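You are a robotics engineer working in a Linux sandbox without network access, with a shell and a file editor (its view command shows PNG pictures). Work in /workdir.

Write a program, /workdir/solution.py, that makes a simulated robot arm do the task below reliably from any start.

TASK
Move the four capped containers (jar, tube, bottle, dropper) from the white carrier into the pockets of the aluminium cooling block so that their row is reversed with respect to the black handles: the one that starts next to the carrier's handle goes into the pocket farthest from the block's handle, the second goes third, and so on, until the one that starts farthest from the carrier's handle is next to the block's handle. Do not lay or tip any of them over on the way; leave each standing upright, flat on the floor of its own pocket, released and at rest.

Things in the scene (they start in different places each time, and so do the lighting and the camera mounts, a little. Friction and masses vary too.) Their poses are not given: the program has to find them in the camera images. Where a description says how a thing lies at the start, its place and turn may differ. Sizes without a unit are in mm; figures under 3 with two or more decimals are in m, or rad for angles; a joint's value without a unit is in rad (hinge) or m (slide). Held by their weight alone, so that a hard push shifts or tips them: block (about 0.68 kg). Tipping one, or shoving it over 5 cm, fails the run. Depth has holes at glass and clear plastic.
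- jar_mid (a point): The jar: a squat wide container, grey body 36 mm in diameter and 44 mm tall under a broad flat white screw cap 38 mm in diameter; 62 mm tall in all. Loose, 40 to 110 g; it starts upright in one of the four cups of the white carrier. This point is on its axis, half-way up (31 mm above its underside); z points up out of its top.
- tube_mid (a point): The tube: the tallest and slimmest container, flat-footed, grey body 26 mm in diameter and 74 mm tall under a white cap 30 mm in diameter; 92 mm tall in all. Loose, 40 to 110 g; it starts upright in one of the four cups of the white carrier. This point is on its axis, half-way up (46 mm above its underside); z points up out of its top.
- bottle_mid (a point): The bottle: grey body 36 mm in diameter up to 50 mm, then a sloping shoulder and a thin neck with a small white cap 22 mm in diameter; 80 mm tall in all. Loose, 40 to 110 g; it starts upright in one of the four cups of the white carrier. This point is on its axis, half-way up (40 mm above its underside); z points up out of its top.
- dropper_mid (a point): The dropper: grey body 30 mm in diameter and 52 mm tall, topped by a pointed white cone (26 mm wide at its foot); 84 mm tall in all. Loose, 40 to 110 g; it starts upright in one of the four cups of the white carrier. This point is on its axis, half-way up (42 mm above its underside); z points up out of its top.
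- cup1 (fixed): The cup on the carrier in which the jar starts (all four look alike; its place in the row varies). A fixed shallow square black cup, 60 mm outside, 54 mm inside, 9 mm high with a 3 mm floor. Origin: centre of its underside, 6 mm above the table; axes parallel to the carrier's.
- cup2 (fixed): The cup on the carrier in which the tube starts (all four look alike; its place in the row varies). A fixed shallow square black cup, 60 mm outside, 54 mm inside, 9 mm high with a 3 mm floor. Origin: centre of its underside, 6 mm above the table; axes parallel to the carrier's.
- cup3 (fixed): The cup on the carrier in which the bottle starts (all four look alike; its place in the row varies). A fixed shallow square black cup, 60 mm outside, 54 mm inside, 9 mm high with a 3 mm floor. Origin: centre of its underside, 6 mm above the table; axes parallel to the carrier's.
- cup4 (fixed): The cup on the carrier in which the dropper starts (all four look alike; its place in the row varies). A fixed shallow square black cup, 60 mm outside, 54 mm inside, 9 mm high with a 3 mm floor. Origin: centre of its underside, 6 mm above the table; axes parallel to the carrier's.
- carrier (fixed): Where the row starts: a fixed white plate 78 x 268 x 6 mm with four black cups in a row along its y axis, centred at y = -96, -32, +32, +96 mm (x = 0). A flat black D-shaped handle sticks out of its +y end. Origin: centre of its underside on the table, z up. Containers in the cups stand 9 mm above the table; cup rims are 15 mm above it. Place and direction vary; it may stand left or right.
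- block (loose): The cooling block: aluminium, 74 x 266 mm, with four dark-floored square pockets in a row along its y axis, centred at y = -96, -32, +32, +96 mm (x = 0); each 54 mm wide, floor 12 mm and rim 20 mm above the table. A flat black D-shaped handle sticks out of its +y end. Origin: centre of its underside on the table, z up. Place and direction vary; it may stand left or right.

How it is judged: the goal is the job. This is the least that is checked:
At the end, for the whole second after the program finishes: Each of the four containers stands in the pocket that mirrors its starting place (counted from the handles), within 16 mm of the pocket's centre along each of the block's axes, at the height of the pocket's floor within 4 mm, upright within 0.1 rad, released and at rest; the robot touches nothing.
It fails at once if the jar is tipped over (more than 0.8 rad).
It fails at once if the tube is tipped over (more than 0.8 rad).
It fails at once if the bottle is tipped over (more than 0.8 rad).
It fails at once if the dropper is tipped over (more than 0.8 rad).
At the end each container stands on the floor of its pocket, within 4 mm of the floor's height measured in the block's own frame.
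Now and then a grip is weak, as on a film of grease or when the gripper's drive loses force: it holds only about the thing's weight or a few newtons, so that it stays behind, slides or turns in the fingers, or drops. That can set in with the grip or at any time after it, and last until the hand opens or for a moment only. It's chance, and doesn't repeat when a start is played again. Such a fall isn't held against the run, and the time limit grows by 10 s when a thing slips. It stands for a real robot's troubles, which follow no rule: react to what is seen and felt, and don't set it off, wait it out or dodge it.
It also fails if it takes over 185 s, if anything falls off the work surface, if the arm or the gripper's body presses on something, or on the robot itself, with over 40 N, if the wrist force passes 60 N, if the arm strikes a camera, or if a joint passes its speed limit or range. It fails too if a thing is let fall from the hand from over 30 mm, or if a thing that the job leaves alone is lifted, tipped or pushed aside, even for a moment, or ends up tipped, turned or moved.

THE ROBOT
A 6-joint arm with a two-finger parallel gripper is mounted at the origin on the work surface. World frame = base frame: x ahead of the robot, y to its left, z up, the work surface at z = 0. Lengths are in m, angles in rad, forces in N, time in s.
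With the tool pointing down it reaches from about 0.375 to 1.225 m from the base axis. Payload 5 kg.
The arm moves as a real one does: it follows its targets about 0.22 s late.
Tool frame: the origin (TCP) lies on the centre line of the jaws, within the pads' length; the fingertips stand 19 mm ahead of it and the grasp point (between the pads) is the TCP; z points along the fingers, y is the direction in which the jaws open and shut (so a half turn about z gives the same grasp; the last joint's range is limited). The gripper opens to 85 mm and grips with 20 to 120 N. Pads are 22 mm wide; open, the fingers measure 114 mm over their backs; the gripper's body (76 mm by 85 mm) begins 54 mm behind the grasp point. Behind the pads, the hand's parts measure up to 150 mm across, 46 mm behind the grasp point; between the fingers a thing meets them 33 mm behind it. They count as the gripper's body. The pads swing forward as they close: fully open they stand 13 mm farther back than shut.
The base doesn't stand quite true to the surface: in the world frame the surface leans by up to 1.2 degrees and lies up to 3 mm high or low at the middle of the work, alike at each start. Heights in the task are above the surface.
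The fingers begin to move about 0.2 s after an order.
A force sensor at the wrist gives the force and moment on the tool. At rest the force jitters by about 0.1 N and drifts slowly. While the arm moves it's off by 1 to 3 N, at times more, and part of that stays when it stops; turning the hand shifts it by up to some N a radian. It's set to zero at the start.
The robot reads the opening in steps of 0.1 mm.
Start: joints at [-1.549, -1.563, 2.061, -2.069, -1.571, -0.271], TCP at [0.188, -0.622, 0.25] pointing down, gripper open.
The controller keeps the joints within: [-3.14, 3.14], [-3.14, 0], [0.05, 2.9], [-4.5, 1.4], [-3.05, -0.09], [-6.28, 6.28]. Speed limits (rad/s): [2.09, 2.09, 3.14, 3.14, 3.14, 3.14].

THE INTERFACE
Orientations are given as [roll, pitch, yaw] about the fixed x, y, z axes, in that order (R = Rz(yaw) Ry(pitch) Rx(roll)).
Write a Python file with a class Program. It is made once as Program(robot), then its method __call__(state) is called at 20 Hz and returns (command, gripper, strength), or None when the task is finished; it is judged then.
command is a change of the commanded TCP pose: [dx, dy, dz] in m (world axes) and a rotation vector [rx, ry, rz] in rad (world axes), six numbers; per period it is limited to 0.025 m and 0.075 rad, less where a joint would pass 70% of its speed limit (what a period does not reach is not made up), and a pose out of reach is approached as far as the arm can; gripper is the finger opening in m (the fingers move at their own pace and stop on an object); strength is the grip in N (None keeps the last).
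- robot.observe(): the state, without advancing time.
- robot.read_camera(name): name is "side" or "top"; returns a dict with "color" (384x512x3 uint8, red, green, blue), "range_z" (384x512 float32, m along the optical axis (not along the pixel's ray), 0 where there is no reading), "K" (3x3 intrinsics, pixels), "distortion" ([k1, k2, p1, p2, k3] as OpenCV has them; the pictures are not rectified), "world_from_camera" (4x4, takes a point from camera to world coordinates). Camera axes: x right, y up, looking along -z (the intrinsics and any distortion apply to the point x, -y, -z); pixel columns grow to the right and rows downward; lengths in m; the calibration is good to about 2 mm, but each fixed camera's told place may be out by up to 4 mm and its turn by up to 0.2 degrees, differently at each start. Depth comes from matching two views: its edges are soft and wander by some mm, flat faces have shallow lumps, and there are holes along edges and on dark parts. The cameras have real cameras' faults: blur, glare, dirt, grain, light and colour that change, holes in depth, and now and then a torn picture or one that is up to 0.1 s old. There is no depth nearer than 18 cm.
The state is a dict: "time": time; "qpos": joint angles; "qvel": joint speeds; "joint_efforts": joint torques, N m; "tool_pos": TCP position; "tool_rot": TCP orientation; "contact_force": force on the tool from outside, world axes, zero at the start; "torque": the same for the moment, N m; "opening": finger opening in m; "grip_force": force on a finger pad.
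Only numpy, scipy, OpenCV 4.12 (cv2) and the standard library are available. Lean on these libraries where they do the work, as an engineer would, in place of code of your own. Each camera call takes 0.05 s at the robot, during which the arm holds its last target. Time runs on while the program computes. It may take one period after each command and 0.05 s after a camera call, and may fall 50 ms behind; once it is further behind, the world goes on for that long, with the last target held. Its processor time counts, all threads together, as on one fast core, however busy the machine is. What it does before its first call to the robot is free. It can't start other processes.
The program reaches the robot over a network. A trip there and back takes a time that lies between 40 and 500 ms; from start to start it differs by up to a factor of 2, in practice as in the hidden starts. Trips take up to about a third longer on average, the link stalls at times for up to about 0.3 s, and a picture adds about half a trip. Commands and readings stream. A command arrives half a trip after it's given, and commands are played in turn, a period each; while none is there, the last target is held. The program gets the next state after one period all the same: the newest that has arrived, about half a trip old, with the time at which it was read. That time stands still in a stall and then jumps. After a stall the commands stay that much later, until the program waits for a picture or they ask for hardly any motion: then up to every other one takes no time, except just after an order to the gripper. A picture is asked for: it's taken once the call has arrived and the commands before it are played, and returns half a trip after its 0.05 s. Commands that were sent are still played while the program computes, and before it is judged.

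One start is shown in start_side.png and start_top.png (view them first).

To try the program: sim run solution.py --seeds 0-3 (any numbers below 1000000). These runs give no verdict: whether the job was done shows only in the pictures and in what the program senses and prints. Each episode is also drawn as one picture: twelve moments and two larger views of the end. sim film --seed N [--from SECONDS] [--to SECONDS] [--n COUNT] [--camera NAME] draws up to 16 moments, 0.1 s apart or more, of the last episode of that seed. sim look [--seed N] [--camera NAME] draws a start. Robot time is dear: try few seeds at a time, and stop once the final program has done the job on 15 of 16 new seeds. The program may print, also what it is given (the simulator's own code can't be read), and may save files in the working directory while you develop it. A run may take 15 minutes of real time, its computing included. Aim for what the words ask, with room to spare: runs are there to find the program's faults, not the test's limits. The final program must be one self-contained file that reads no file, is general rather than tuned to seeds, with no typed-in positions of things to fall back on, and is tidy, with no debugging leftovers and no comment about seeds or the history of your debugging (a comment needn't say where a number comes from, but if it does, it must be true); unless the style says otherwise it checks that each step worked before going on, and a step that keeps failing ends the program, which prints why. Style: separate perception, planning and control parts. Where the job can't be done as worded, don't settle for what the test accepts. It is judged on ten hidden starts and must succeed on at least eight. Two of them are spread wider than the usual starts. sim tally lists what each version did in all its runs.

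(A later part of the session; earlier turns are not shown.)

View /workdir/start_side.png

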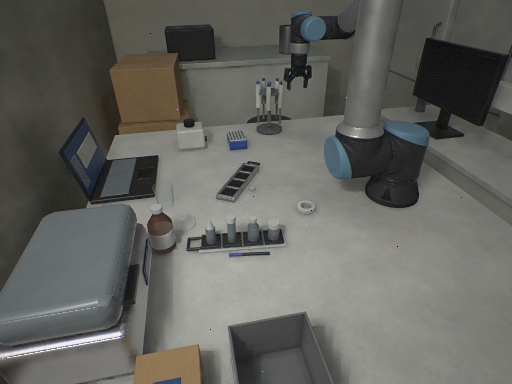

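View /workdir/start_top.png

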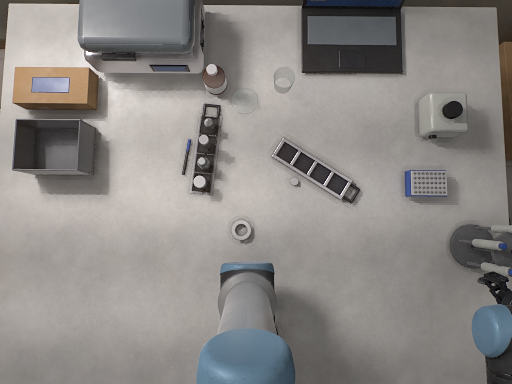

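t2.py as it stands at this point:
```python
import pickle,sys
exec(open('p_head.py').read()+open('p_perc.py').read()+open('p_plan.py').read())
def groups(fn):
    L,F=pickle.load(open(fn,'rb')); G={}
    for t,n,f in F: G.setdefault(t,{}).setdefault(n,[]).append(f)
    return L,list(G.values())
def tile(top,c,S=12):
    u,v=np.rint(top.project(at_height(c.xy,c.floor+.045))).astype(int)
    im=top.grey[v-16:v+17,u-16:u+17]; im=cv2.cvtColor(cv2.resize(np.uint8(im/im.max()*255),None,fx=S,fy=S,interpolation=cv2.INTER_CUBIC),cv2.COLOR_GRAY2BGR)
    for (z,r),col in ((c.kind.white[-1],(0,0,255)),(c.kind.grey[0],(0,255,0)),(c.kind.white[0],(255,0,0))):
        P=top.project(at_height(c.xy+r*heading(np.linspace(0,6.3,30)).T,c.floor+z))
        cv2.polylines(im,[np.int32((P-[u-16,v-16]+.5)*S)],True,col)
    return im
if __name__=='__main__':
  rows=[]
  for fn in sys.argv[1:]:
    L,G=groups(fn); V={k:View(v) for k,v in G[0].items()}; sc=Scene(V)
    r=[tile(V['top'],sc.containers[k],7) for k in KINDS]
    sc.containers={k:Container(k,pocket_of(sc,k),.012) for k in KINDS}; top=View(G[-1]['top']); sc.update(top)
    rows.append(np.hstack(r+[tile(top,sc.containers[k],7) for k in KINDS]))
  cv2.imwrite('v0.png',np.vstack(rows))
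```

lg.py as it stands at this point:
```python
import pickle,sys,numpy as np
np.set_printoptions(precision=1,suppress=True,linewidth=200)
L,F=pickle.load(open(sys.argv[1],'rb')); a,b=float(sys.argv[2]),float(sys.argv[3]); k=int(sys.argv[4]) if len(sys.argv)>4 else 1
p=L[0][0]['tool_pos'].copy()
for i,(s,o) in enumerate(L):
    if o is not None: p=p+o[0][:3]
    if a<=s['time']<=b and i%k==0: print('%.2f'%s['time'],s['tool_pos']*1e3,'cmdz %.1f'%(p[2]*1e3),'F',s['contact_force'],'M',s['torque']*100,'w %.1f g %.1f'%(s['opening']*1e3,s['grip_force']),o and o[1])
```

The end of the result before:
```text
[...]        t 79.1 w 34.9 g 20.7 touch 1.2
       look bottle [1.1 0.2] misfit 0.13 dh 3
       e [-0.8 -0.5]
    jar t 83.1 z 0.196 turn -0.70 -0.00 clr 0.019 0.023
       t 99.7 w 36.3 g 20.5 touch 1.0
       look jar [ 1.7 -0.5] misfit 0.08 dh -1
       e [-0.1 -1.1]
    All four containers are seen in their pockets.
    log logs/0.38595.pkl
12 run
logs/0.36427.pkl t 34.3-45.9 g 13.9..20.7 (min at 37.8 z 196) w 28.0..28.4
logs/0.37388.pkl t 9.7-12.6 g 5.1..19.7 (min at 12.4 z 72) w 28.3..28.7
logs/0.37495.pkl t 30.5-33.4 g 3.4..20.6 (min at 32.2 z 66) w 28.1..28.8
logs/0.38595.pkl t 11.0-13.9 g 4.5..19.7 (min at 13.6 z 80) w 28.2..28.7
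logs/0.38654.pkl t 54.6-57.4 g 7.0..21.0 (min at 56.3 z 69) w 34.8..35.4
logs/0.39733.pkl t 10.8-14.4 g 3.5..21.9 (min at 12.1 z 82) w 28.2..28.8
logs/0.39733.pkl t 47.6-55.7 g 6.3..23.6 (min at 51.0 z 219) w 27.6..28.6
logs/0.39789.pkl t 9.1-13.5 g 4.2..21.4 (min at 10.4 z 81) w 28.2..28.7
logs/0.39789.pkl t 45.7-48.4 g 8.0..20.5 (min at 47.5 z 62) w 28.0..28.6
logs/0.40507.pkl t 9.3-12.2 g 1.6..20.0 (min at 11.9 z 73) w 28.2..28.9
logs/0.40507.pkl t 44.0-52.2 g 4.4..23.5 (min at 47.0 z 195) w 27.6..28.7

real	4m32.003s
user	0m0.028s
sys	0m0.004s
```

```bash
cd /workdir; cat > t4.py <<'E'
from t2 import *
L,G=groups(sys.argv[1]); V={k:View(v) for k,v in G[0].items()}; sc=Scene(V)
k=KINDS[0]; r=[tile(V['top'],sc.containers[k],9)]
for g in G[2:]:
    if 'top' not in g: continue
    top=View(g['top']); sc.calibration.apply({'top':top})
    b,_=refine_rack(top,sc.block,.006)
    xy,m=fit_container(top,k,pocket_of(sc,k),.012,[sc.carrier,b]); print((xy-pocket_of(sc,k))*1e3,m,(b.xy-sc.block.xy)*1e3)
    r.append(tile(top,Container(k,xy,.012),9))
cv2.imwrite('v0.png',np.hstack(r))
E
python3 t4.py logs/0.40507.pkl; python3 lg.py logs/0.40507.pkl 46.3 48 1;python3 lg.py logs/0.40507.pkl 87 96 3
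```

View /workdir/v0.png

```text
[2.43105225 4.75577363] 0.09367958256800941 [ 0.02901021 -0.01536496]
[2.38293656 4.74146231] 0.09338287153597152 [ 0.11040168 -0.01950243]
[2.43871342 4.7211696 ] 0.092028331997267 [0.01768831 0.03095669]
[2.73379429 5.79561765] 0.1419343098754412 [0.15851324 0.14963395]
46.33 [ 659.5 -167.6  184.1] cmdz 194.3 F [ 2.5 -0.9  0.2] M [ 0.3  8.3 -6.6] w 28.0 g 20.2 0
46.38 [ 659.4 -167.7  187.2] cmdz 194.4 F [ 2.8 -0.7 -0.2] M [-1.8  8.  -6.6] w 28.0 g 20.2 0
46.42 [ 659.4 -167.7  189.6] cmdz 194.4 F [2.4 0.1 0.9] M [ 0.7 10.1 -5.9] w 28.0 g 20.2 0
46.48 [ 659.4 -167.6  191.3] cmdz 194.5 F [ 1.8 -0.6  0.2] M [-2.9 10.  -5.3] w 28.0 g 20.2 0
46.52 [ 659.3 -167.2  192.4] cmdz 194.6 F [ 1.9 -0.8 -0.4] M [-6.1  8.7 -6.4] w 28.0 g 20.2 0
46.58 [ 659.  -166.4  193.1] cmdz 194.7 F [ 2.1 -0.9  0.2] M [-6.6  6.9 -7.4] w 28.0 g 20.2 0
46.62 [ 658.6 -164.8  193.6] cmdz 194.9 F [ 2.  -1.1  0.7] M [-9.3  8.5 -4.4] w 28.0 g 20.2 0
46.67 [ 658.1 -162.5  193.9] cmdz 195.0 F [ 1.4 -2.5 -0.1] M [-8.5  5.5 -5.2] w 28.0 g 20.2 0
46.73 [ 657.3 -159.1  194.1] cmdz 195.1 F [ 1.8 -1.3 -0.5] M [-9.7  7.8 -4.2] w 28.0 g 20.2 0
46.77 [ 656.3 -154.8  194.3] cmdz 195.3 F [ 2.2 -0.8 -0.3] M [-9.1  7.4 -5.8] w 28.0 g 20.2 0
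46.83 [ 655.  -149.6  194.4] cmdz 195.4 F [ 1.6 -1.4 -0.9] M [-9.7  7.  -4.2] w 28.0 g 20.2 0
46.88 [ 653.4 -143.6  194.5] cmdz 195.6 F [ 3.2 -0.1 -2.6] M [-7.9  6.3 -5.3] w 28.0 g 20.2 0
46.92 [ 651.5 -136.6  194.6] cmdz 195.8 F [ 2.5 -1.5 -2.7] M [-6.1  5.4 -5. ] w 28.6 g 6.3 0
46.98 [ 649.3 -128.8  194.7] cmdz 195.9 F [ 1.  -2.6 -1.9] M [-8.8  5.  -5. ] w 28.7 g 4.8 0
47.02 [ 646.8 -120.3  194.9] cmdz 196.1 F [ 2.  -0.4 -2.2] M [-7.4  4.6 -4.1] w 28.7 g 4.4 0
47.08 [ 643.9 -111.1  195.1] cmdz 196.3 F [ 2.5  0.1 -2. ] M [-4.9  6.6 -2.6] w 27.6 g 22.5 0
47.12 [ 640.7 -101.3  195.2] cmdz 196.4 F [ 1.8  1.5 -2.6] M [-6.3  6.  -3.6] w 27.6 g 22.2 0
47.17 [637.1 -91.  195.4] cmdz 196.6 F [ 3.   0.  -1.7] M [-5.   4.3 -3.3] w 27.6 g 22.2 0
47.23 [633.1 -80.3 195.6] cmdz 196.7 F [ 0.4 -0.8 -1.4] M [-4.9  3.5 -4.7] w 27.6 g 22.2 0
47.27 [628.7 -69.3 195.8] cmdz 196.9 F [ 0.9 -0.1 -2.1] M [-3.4  3.5 -3.2] w 27.6 g 22.2 0
47.33 [624. -58. 196.] cmdz 197.0 F [ 1.7 -0.1 -0.6] M [-3.7  4.1 -1.7] w 27.6 g 22.2 0
47.38 [618.9 -46.5 196.1] cmdz 197.2 F [ 0.8 -1.1 -1.2] M [-3.1  3.  -2.7] w 27.6 g 22.2 0
47.42 [613.5 -35.  196.3] cmdz 197.3 F [0.7 1.2 0.4] M [-1.3  4.1 -3.7] w 27.6 g 22.2 0
47.48 [607.7 -23.5 196.5] cmdz 197.4 F [2.1 1.4 1.1] M [-3.4  4.7 -2.4] w 27.6 g 22.2 0
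47.52 [601.7 -12.1 196.6] cmdz 197.5 F [ 0.2  0.1 -1.9] M [-0.9  4.5 -1.3] w 27.6 g 22.2 0
47.58 [595.5  -1.  196.8] cmdz 197.6 F [ 0.  -1.9  0.4] M [-2.4  2.9 -0.7] w 27.6 g 22.2 0
47.62 [589.1  10.  197. ] cmdz 197.7 F [1.6 1.2 1.6] M [ 0.4  2.3 -1.3] w 27.6 g 22.2 0
47.67 [582.5  20.6 197.1] cmdz 197.8 F [ 1.3 -0.1  0.2] M [ 0.2  2.6 -2. ] w 27.6 g 22.2 0
47.73 [575.8  30.8 197.2] cmdz 197.9 F [-0.4 -0.3 -0.3] M [ 0.6  2.2 -0.6] w 27.6 g 22.2 0
47.77 [569.2  40.6 197.3] cmdz 197.9 F [ 0.8 -0.5  0.2] M [ 1.5  2.4 -1.7] w 27.6 g 22.3 0
47.83 [562.5  49.9 197.5] cmdz 198.0 F [-0.4 -1.4  1.8] M [0.4 3.5 0.5] w 27.6 g 22.3 0
47.88 [555.9  58.6 197.6] cmdz 198.0 F [ 0.2 -1.3  1.4] M [ 1.8  3.7 -0.8] w 27.6 g 22.3 0
47.92 [549.5  66.8 197.7] cmdz 198.1 F [-1.5  0.1  0.1] M [2.5 5.2 0.6] w 27.6 g 22.3 0
47.98 [543.3  74.4 197.7] cmdz 198.1 F [-0.7  0.7 -1.6] M [3.2 4.  0.5] w 27.6 g 22.3 0
87.14 [ 540.  -201.3  195.9] cmdz 197.7 F [ 0.4  0.6 -0.3] M [-11.    1.6  -0.6] w 36.4 g 20.1 0
87.29 [ 544.8 -161.3  196.6] cmdz 198.5 F [ 0.3  0.6 -0.2] M [-9.  -1.7  0.2] w 36.4 g 20.1 0
87.44 [ 546.8 -116.6  197.3] cmdz 199.2 F [ 1.1  0.3 -0.4] M [-7.  -2.6 -1.6] w 36.4 g 20.1 0
87.59 [544.9 -68.8 198.1] cmdz 199.9 F [ 2.7 -1.1 -1.3] M [-4.1 -2.1 -0.8] w 36.4 g 20.1 0
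87.74 [538.4 -19.8 198.8] cmdz 200.5 F [ 1.9 -0.8  0.7] M [-2.2 -3.8 -0.5] w 36.4 g 20.1 0
87.89 [527.3  28.8 199.6] cmdz 201.1 F [-0.3 -0.8 -0.1] M [-0.7 -4.8 -2.8] w 36.4 g 20.1 0
88.04 [512.   75.  200.2] cmdz 201.6 F [ 0.1  0.2 -2.9] M [ 1.8 -3.4 -1.9] w 36.4 g 20.1 0
88.19 [493.3 117.5 200.9] cmdz 202.0 F [ 0.3  0.9 -0.2] M [ 1.5 -1.7  0.3] w 36.4 g 20.1 0
88.34 [472.6 155.2 201.3] cmdz 202.2 F [ 1.4 -1.9  2.3] M [ 3.5 -1.7 -0.2] w 36.4 g 20.1 0
88.49 [451.2 187.4 201.8] cmdz 202.5 F [-1.  -0.3 -0.8] M [ 4.3 -1.   0.9] w 36.4 g 20.1 0
88.64 [430.6 213.8 202.1] cmdz 202.6 F [-3.3  0.6  0.6] M [ 5.4 -0.   0. ] w 36.4 g 20.1 0
88.79 [412.3 234.4 202.3] cmdz 202.7 F [-1.   0.3 -1.1] M [4.4 2.2 1.4] w 36.4 g 20.1 0
88.94 [397.4 249.5 202.5] cmdz 202.7 F [-1.3 -0.8  0.4] M [5.2 3.4 0.4] w 36.4 g 20.1 0
89.09 [386.9 259.4 202.6] cmdz 194.3 F [-0.9  1.  -0.5] M [ 3.4  2.  -1.1] w 36.4 g 20.1 0
89.24 [381.3 264.4 202.5] cmdz 171.8 F [-1.5 -0.2 -0. ] M [1.6 2.2 0.3] w 36.4 g 20.1 0
89.39 [379.8 266.1 197.8] cmdz 142.9 F [-1.8 -0.1  1.3] M [-2.  -0.6 -0.1] w 36.4 g 20.1 0
89.54 [379.6 266.8 182. ] cmdz 117.2 F [-1.2 -0.2  0.5] M [-0.2 -3.4 -2.4] w 36.4 g 20.1 0
89.69 [379.8 267.3 157.2] cmdz 103.5 F [-0.2 -0.6 -0.4] M [-1.  -1.7 -2.8] w 36.4 g 20.1 0
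89.84 [379.8 267.7 131.1] cmdz 102.6 F [-1.4 -0.4  0.2] M [-1.1 -2.9 -0.3] w 36.4 g 20.1 0
89.99 [379.6 267.9 112.3] cmdz 102.6 F [-0.2 -0.3 -1.7] M [ 0.1 -5.6 -0.7] w 36.4 g 20.1 0
90.14 [379.3 268.  104.9] cmdz 102.6 F [-1.  -0.8 -0.9] M [-1.3 -1.  -1.2] w 36.4 g 20.1 0
90.29 [379.4 268.  103.1] cmdz 100.6 F [-0.8 -0.4 -0.5] M [-1.7 -3.   0. ] w 36.4 g 20.1 0
90.44 [379.4 268.  102.7] cmdz 97.6 F [-1.3 -0.5 -0.3] M [-3.1 -2.  -0.9] w 36.4 g 20.1 0
90.59 [379.5 268.1 101.5] cmdz 94.6 F [-0.9 -0.5 -1.1] M [-1.2 -2.3 -1.6] w 36.4 g 20.1 0
90.74 [379.5 268.1  99. ] cmdz 91.6 F [-0.9 -0.3 -0.4] M [-0.4 -2.6 -0.9] w 36.4 g 20.1 0
90.89 [379.4 268.2  96.1] cmdz 88.6 F [-0.9  0.  -0.8] M [-2.5 -3.1 -0.2] w 36.4 g 20.1 0
91.04 [379.4 268.2  93.1] cmdz 85.6 F [-0.8 -0.4 -0.5] M [ 0.2 -0.8 -1.4] w 36.4 g 20.1 0
91.19 [379.5 268.2  90.2] cmdz 82.6 F [-1.1 -0.6 -0.9] M [-1.7 -3.  -0.7] w 36.4 g 20.1 0
91.34 [379.5 268.3  87.2] cmdz 79.6 F [-0.8 -1.1 -0.7] M [-0.6 -2.6 -0.1] w 36.4 g 20.1 0
91.49 [379.5 268.3  84.2] cmdz 76.6 F [-0.9 -0.8 -0.7] M [-0.4 -3.2 -0.9] w 36.4 g 20.1 0
91.64 [379.5 268.4  81.2] cmdz 73.6 F [-1.3 -0.4 -0.2] M [-1.3 -2.6 -0.1] w 36.4 g 20.1 0
91.79 [379.5 268.4  78.2] cmdz 70.6 F [-1.   0.1  0. ] M [-2.2 -1.3 -1.8] w 36.4 g 20.1 0
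91.94 [379.5 268.5  75.2] cmdz 67.6 F [-1.1 -0.2 -0.2] M [ 0.1 -3.  -1.4] w 36.4 g 20.1 0
92.09 [379.5 268.5  72.2] cmdz 64.6 F [-1.2 -0.1 -0.9] M [-2.6 -0.8 -2.4] w 36.4 g 20.1 0
92.24 [379.5 268.6  69.2] cmdz 64.6 F [-1.4 -0.3 -0.5] M [-1.1 -2.6  0.3] w 36.4 g 20.1 0
92.39 [379.6 268.6  66.3] cmdz 64.4 F [-1.2 -0.4 -0.6] M [-1.7 -0.6 -1.4] w 36.4 g 20.1 0
92.54 [379.6 268.6  65. ] cmdz 63.8 F [-0.8 -0.6 -0.4] M [-3.1 -3.4 -1.3] w 36.4 g 20.1 0
92.69 [379.6 268.6  64.5] cmdz 63.2 F [-0.9 -0.6 -0.3] M [-1.1 -0.  -0.8] w 36.4 g 20.1 0
92.84 [379.6 268.7  64.1] cmdz 62.6 F [-1.4 -0.4 -0.6] M [-1.  -2.6 -2.4] w 36.4 g 20.1 0
92.99 [379.5 268.6  63.4] cmdz 62.0 F [-1.  -0.1 -0.3] M [-1.2 -1.9 -1.1] w 36.4 g 20.1 0
93.14 [379.6 268.7  62.9] cmdz 61.4 F [-0.8 -0.3 -0.4] M [-2.1 -1.8 -2.2] w 36.4 g 20.1 0
93.29 [379.6 268.7  62.3] cmdz 60.8 F [-1.  -0.4 -0.7] M [-0.5 -3.5 -2. ] w 36.4 g 20.1 0
93.44 [379.6 268.7  61.7] cmdz 60.2 F [-0.8 -0.4 -0.5] M [-1.6 -3.2 -1.8] w 36.4 g 20.1 0
93.59 [379.6 268.7  61.1] cmdz 59.6 F [-0.9 -0.3 -0.4] M [-1.8 -1.9 -1.2] w 36.4 g 20.1 0
93.74 [379.6 268.7  60.5] cmdz 59.0 F [-1.  -0.3 -0.5] M [-1.1 -1.7 -0.5] w 36.4 g 20.1 0
93.89 [379.6 268.7  59.9] cmdz 58.4 F [-0.9 -0.3 -0.5] M [ 0.1 -1.9 -0.4] w 36.4 g 20.1 0
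94.04 [379.8 268.8  59.5] cmdz 59.5 F [-2.8 -1.   8.5] M [-19.1  44.9  -1.5] w 36.4 g 20.6 0
94.19 [380.4 268.9  59.3] cmdz 59.5 F [-4.6 -2.  19.8] M [-38.8 100.8  -0.2] w 36.4 g 21.2 0
94.34 [380.2 268.9  59.5] cmdz 59.5 F [-0.1 -0.1  4.3] M [  7.2 -24.3  -2.2] w 36.4 g 20.4 0.066
94.49 [379.9 268.8  59.5] cmdz 59.5 F [-0.4 -0.2  1.7] M [ -0.3 -13.9  -0.7] w 36.4 g 20.3 0.066
94.64 [379.6 268.7  59.5] cmdz 59.5 F [-1.  -0.1  0.2] M [-0.5 -0.5 -0.3] w 47.1 g 0.0 0.066
94.79 [379.7 268.7  59.5] cmdz 59.5 F [-0.9 -0.3  0. ] M [-2.8 -2.8 -0.8] w 65.8 g 0.0 0.066
94.94 [379.6 268.7  59.5] cmdz 59.5 F [-1.  -0.2  0.1] M [-1.5 -1.7 -0.6] w 66.0 g 0.0 0.066
95.09 [379.7 268.7  59.5] cmdz 65.4 F [-1.1 -0.4 -0.1] M [ 0.2 -2.5 -0.2] w 66.0 g 0.0 0.066
95.24 [379.6 268.7  59.5] cmdz 94.5 F [-1.  -0.3 -0.2] M [-0.8 -2.1 -0.2] w 66.0 g 0.0 0.066
95.39 [379.5 268.6  62.9] cmdz 140.5 F [-1.2  0.2 -1.8] M [-2.  -1.1 -0.3] w 66.0 g 0.0 0.066
95.54 [379.6 268.3  81.5] cmdz 191.1 F [-0.7 -0.7 -1.2] M [-0.7 -3.4 -1.7] w 66.0 g 0.0 0.066
95.69 [380.3 268.  117.8] cmdz 232.6 F [ 0.7  0.8 -1.2] M [ 0.4 -3.  -1.2] w 66.0 g 0.0 0.066
95.84 [381.  267.5 164.2] cmdz 254.1 F [-2.4 -1.8  0.3] M [-1.7 -3.8 -1.1] w 66.0 g 0.0 0.066
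95.99 [380.8 266.8 208.8] cmdz 255.6 F [-0.9  1.5  1.3] M [-1.8 -4.3 -0.8] w 66.0 g 0.0 0.066
```

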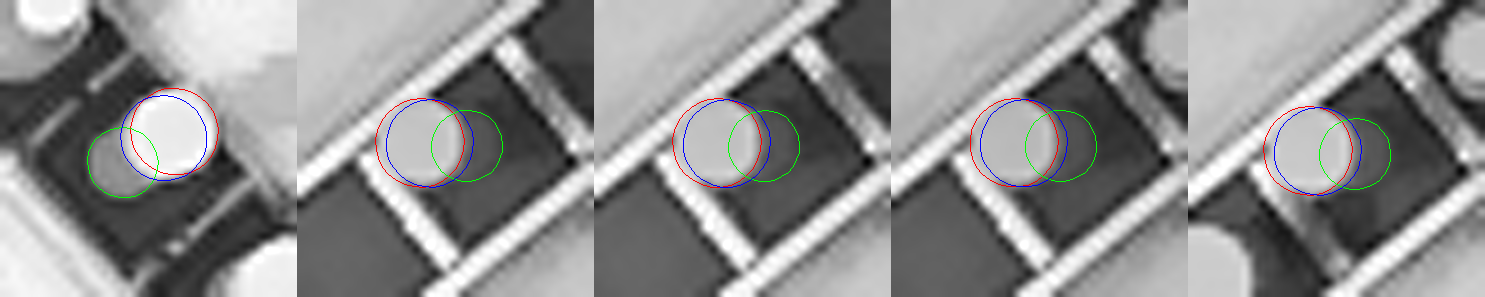

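```bash
cd /workdir; cat > p_drop.py <<'E'

_move = Arm.move
_n = [0]
def _m(self, goal, speed=.4, stop=lambda: False):
    if speed == .35 and _n[0] == 0:
        _n[0] = 1
        mid = between(self.target, goal, .5)
        yield from _move(self, mid, speed)
        yield from _move(self, replace(mid, z=.075, pitch=.6), .1)
        yield from self.wait(.5)
        self.opening = .066
        yield from self.wait(1.0)
        yield from _move(self, replace(mid, z=.2), .1)
        yield from self.set_jaws(0)
        return False
    return (yield from _move(self, goal, speed, stop))
Arm.move = _m
E
cat p_head.py p_perc.py p_plan.py p_ctrl.py p_drop.py p_log.py > exp.py; sim run exp.py --seeds 7
cat > t5.py <<'E'
from t2 import *
import glob,io,contextlib
for fn in sorted(glob.glob('logs/*')):
    L,G=groups(fn); V={k:View(v) for k,v in G[0].items()}; sc=Scene(V)
    top=View(G[-1]['top']); sc.calibration.apply({'top':top}); o=[]
    for k in KINDS:
        R=np.array([np.r_[fit_container(top,k,pocket_of(sc,k)+d,.012,[sc.carrier,sc.block])]-[*pocket_of(sc,k),0] for d in ([0,0],[.005,0],[-.005,0],[0,.005],[0,-.005])])
        o.append('%s (%4.1f %4.1f) spread %.1f m %.2f'%(k.name[0],*R[0,:2]*1e3,np.ptp(R[:,:2],axis=0).max()*1e3,R[0,2]))
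    print(fn,' | '.join(o))
E
python3 t5.py
```

```text
seed 7: ran (30.14 s, 1.43 s of it while the program computed)
  peaks (forces smoothed over 0.04 s; joint_speed as a share of its limit): {'wrist_N': 1.23, 'joint_speed': 0.36}
  printed:
    tube t 4.6 z 0.225 turn 0.00 -0.00 clr 0.040 0.050
       t 22.9 w 0.0 g 0.0 touch None
    The tube has slipped out of the hand. [0.51687821 0.00216519 0.19999261]
       look tube [-15.3 -10.5] misfit 0.09 dh -83
       blob 127 [0.523 0.002] 0.02832651
       look tube [-1.4 -1.2] misfit 0.56 dh -66
       blob 37 [ 0.214 -0.091] 0.10225375
       look tube [-3.7 14.3] misfit 0.32 dh 154
       blob 18 [ 0.178 -0.694] 0.047037825
       look tube [-16.6   7.2] misfit 0.21 dh -23
    Stopped: the tube is not found
    log logs/0.36427.pkl
seed 7 drawn, picture: /workdir/pics/film_37_7.png
1 run
logs/0.36427.pkl t (-2.6 13.2) spread 2.6 m 0.12 | d (-3.8  4.3) spread 1.0 m 0.12 | b (-3.6  2.8) spread 0.7 m 0.11 | j (-4.8  6.9) spread 1.4 m 0.11
logs/0.37217.pkl t (-3.3  0.1) spread 0.0 m 0.13 | d ( 1.1  0.8) spread 0.0 m 0.17 | b (-1.0  0.1) spread 0.0 m 0.17 | j (-0.8  0.7) spread 0.1 m 0.11
logs/0.37388.pkl t ( 0.1  1.1) spread 0.5 m 0.09 | d ( 0.3 -1.2) spread 0.0 m 0.11 | b ( 1.5  0.1) spread 0.0 m 0.28 | j ( 0.7 -0.7) spread 0.1 m 0.12
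logs/0.37495.pkl t ( 3.0 -1.2) spread 0.9 m 0.08 | d (-0.2  1.9) spread 0.0 m 0.11 | b ( 1.1  0.7) spread 0.0 m 0.09 | j ( 1.1 -0.4) spread 0.1 m 0.09
logs/0.37824.pkl t (-0.6  0.5) spread 0.1 m 0.07 | d ( 1.7 -3.2) spread 0.0 m 0.18 | b ( 0.5 -0.2) spread 0.1 m 0.12 | j ( 0.1 -1.7) spread 0.2 m 0.06
logs/0.38595.pkl t (-1.0 -2.1) spread 0.0 m 0.08 | d ( 0.7  0.3) spread 0.0 m 0.16 | b ( 1.0  0.1) spread 0.0 m 0.14 | j ( 1.9 -0.7) spread 0.1 m 0.08
logs/0.38654.pkl t (-1.1  2.4) spread 0.1 m 0.11 | d ( 0.4  1.5) spread 0.0 m 0.15 | b ( 0.0  1.3) spread 0.1 m 0.12 | j (-0.2  1.9) spread 0.1 m 0.09
logs/0.39733.pkl t ( 1.3  0.0) spread 0.1 m 0.10 | d ( 1.3 -0.8) spread 0.2 m 0.16 | b ( 1.6 -0.4) spread 0.0 m 0.15 | j ( 0.1 -0.7) spread 0.1 m 0.09
logs/0.39789.pkl t (-0.9  0.3) spread 0.9 m 0.13 | d ( 1.6 -1.9) spread 0.1 m 0.16 | b ( 2.2  0.6) spread 0.0 m 0.14 | j ( 1.4 -1.3) spread 0.5 m 0.16
logs/0.40016.pkl t (-0.2  0.8) spread 0.6 m 0.08 | d (-0.4  1.0) spread 0.0 m 0.14 | b (-0.1  0.5) spread 0.1 m 0.11 | j ( 0.6 -1.2) spread 0.4 m 0.09
logs/0.40248.pkl t ( 1.7  2.4) spread 0.1 m 0.05 | d (-0.1  2.6) spread 0.0 m 0.17 | b (-0.4 -0.3) spread 0.1 m 0.11 | j (-0.0  0.3) spread 0.1 m 0.05
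logs/0.40507.pkl t ( 2.7  5.7) spread 4.4 m 0.14 | d (-2.7 -0.9) spread 0.0 m 0.15 | b (-2.7 -0.5) spread 0.0 m 0.15 | j (-1.1 -1.8) spread 0.0 m 0.09
```

```bash
cd /workdir; mv logs/* old/; cat > p_drop.py <<'E'

import os
_move = Arm.move
_tr = Program.transfer
_D = dict(done=set(), kind=None)
def _t(self, container, *a):
    _D['kind'] = container.kind.name
    return (yield from _tr(self, container, *a))
Program.transfer = _t
def _m(self, goal, speed=.4, stop=lambda: False):
    if speed == .35 and _D['kind'] in DROP and _D['kind'] not in _D['done']:
        _D['done'].add(_D['kind'])
        start = self.target; share = np.random.default_rng().uniform(*SHARE); t = [0]
        def s():
            if np.linalg.norm(self.target.xy - start.xy) > share * np.linalg.norm(goal.xy - start.xy):
                t[0] += 1
                self.opening = .066 if t[0] < 6 else 0
            return stop()
        print('STAGED DROP', _D['kind'], round(share, 2))
        r = yield from _move(self, goal, speed, s)
        self.opening = 0
        yield from self.wait(.6)
        return r
    return (yield from _move(self, goal, speed, stop))
Arm.move = _m
E
for p in "tube 19" "dropper 20" "bottle 21" "jar 22"; do set -- $p
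(cat p_head.py p_perc.py p_plan.py p_ctrl.py; echo "DROP=['$1'];SHARE=(.3,.6);KINDS=tuple(sorted(KINDS,key=lambda k:k.name not in DROP))"; cat p_drop.py p_log.py) > exp.py; sim run exp.py --seeds $2; done
```

```text
seed 19: ran (22.29 s, 1.48 s of it while the program computed)
  peaks (forces smoothed over 0.04 s; joint_speed as a share of its limit): {'wrist_N': 1.68, 'joint_speed': 0.36}
  printed:
    tube t 4.0 z 0.225 turn 0.00 0.00 clr 0.036 0.050
    STAGED DROP tube 0.41
       t 15.9 w 0.0 g 0.0 touch None
    The tube has slipped out of the hand. [ 0.61364054 -0.19104389  0.22508444]
       look tube [-3.5 10.6] misfit 0.17 dh -84
       blob 113 [ 0.574 -0.012] 0.030686086
       look tube [17.7 -8.4] misfit 0.65 dh -77
       blob 9 [ 0.16  -0.684] 0.0493557
       look tube [-14.4  13.8] misfit 0.30 dh -72
       blob 9 [ 0.228 -0.088] 0.06612733
       look tube [-16.7  24. ] misfit 0.13 dh 151
    Stopped: the tube is not found
    log logs/0.39845.pkl
seed 19 drawn, picture: /workdir/pics/film_38_19.png
1 run
seed 20: ran (22.98 s, 1.54 s of it while the program computed)
  peaks (forces smoothed over 0.04 s; joint_speed as a share of its limit): {'wrist_N': 3.1, 'joint_speed': 0.35}
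  printed:
    dropper t 4.5 z 0.217 turn 0.00 0.00 clr 0.027 0.050
    STAGED DROP dropper 0.49
       t 16.4 w 0.0 g 0.0 touch None
    The dropper has slipped out of the hand. [ 0.52875747 -0.12409249  0.21702771]
       look dropper [-0.8  2.1] misfit 0.08 dh -60
       blob 90 [ 0.562 -0.035] 0.029363304
       look dropper [ 2.5 -4.3] misfit 0.78 dh -38
       blob 39 [ 0.221 -0.097] 0.11771184
       look dropper [-14.2  14. ] misfit 0.34 dh 146
       blob 9 [ 0.104 -0.696] 0.048704855
       look dropper [ 7.  13.2] misfit 0.33 dh -57
    Stopped: the dropper is not found
    log logs/0.39817.pkl
seed 20 drawn, picture: /workdir/pics/film_39_20.png
1 run
seed 21: ran (20.56 s, 1.54 s of it while the program computed)
  peaks (forces smoothed over 0.04 s; joint_speed as a share of its limit): {'wrist_N': 4.08, 'joint_speed': 0.35}
  printed:
    bottle t 3.8 z 0.201 turn 0.00 0.00 clr 0.027 0.050
    STAGED DROP bottle 0.3
       t 13.4 w 0.0 g 0.0 touch None
    The bottle has slipped out of the hand. [0.51361343 0.14081535 0.2013269 ]
       look bottle [-0.8 -4. ] misfit 0.15 dh -69
       blob 147 [ 0.56 -0.  ] 0.040759705
       look bottle [22.9 -2. ] misfit 0.59 dh -44
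       blob 32 [ 0.184 -0.089] 0.122601345
       look bottle [-0.8 12.2] misfit 0.41 dh 161
       blob 24 [ 0.229 -0.087] 0.10388666
       look bottle [-12.1  13.9] misfit 0.21 dh 144
    Stopped: the bottle is not found
    log logs/0.39782.pkl
seed 21 drawn, picture: /workdir/pics/film_40_21.png
1 run
seed 22: ran (22.83 s, 1.5 s of it while the program computed)
  peaks (forces smoothed over 0.04 s; joint_speed as a share of its limit): {'wrist_N': 2.48, 'joint_speed': 0.36}
  printed:
    jar t 4.6 z 0.194 turn 0.52 -0.00 clr 0.009 0.050
    STAGED DROP jar 0.35
       t 15.7 w 0.0 g 0.0 touch None
    The jar has slipped out of the hand. [ 0.6159276  -0.13514485  0.19350016]
       look jar [-8.7  3. ] misfit 0.11 dh -61
       blob 142 [ 0.633 -0.019] 0.040880483
       look jar [-19.    2.9] misfit 0.45 dh -37
       blob 15 [ 0.126 -0.69 ] 0.10382979
       look jar [ 7.9 -8.4] misfit 0.08 dh -53
       blob 12 [ 0.234 -0.088] 0.119056046
       look jar [-14.4  13.1] misfit 0.21 dh 154
    Stopped: the jar is not found
    log logs/0.37181.pkl
seed 22 drawn, picture: /workdir/pics/film_41_22.png
1 run
```

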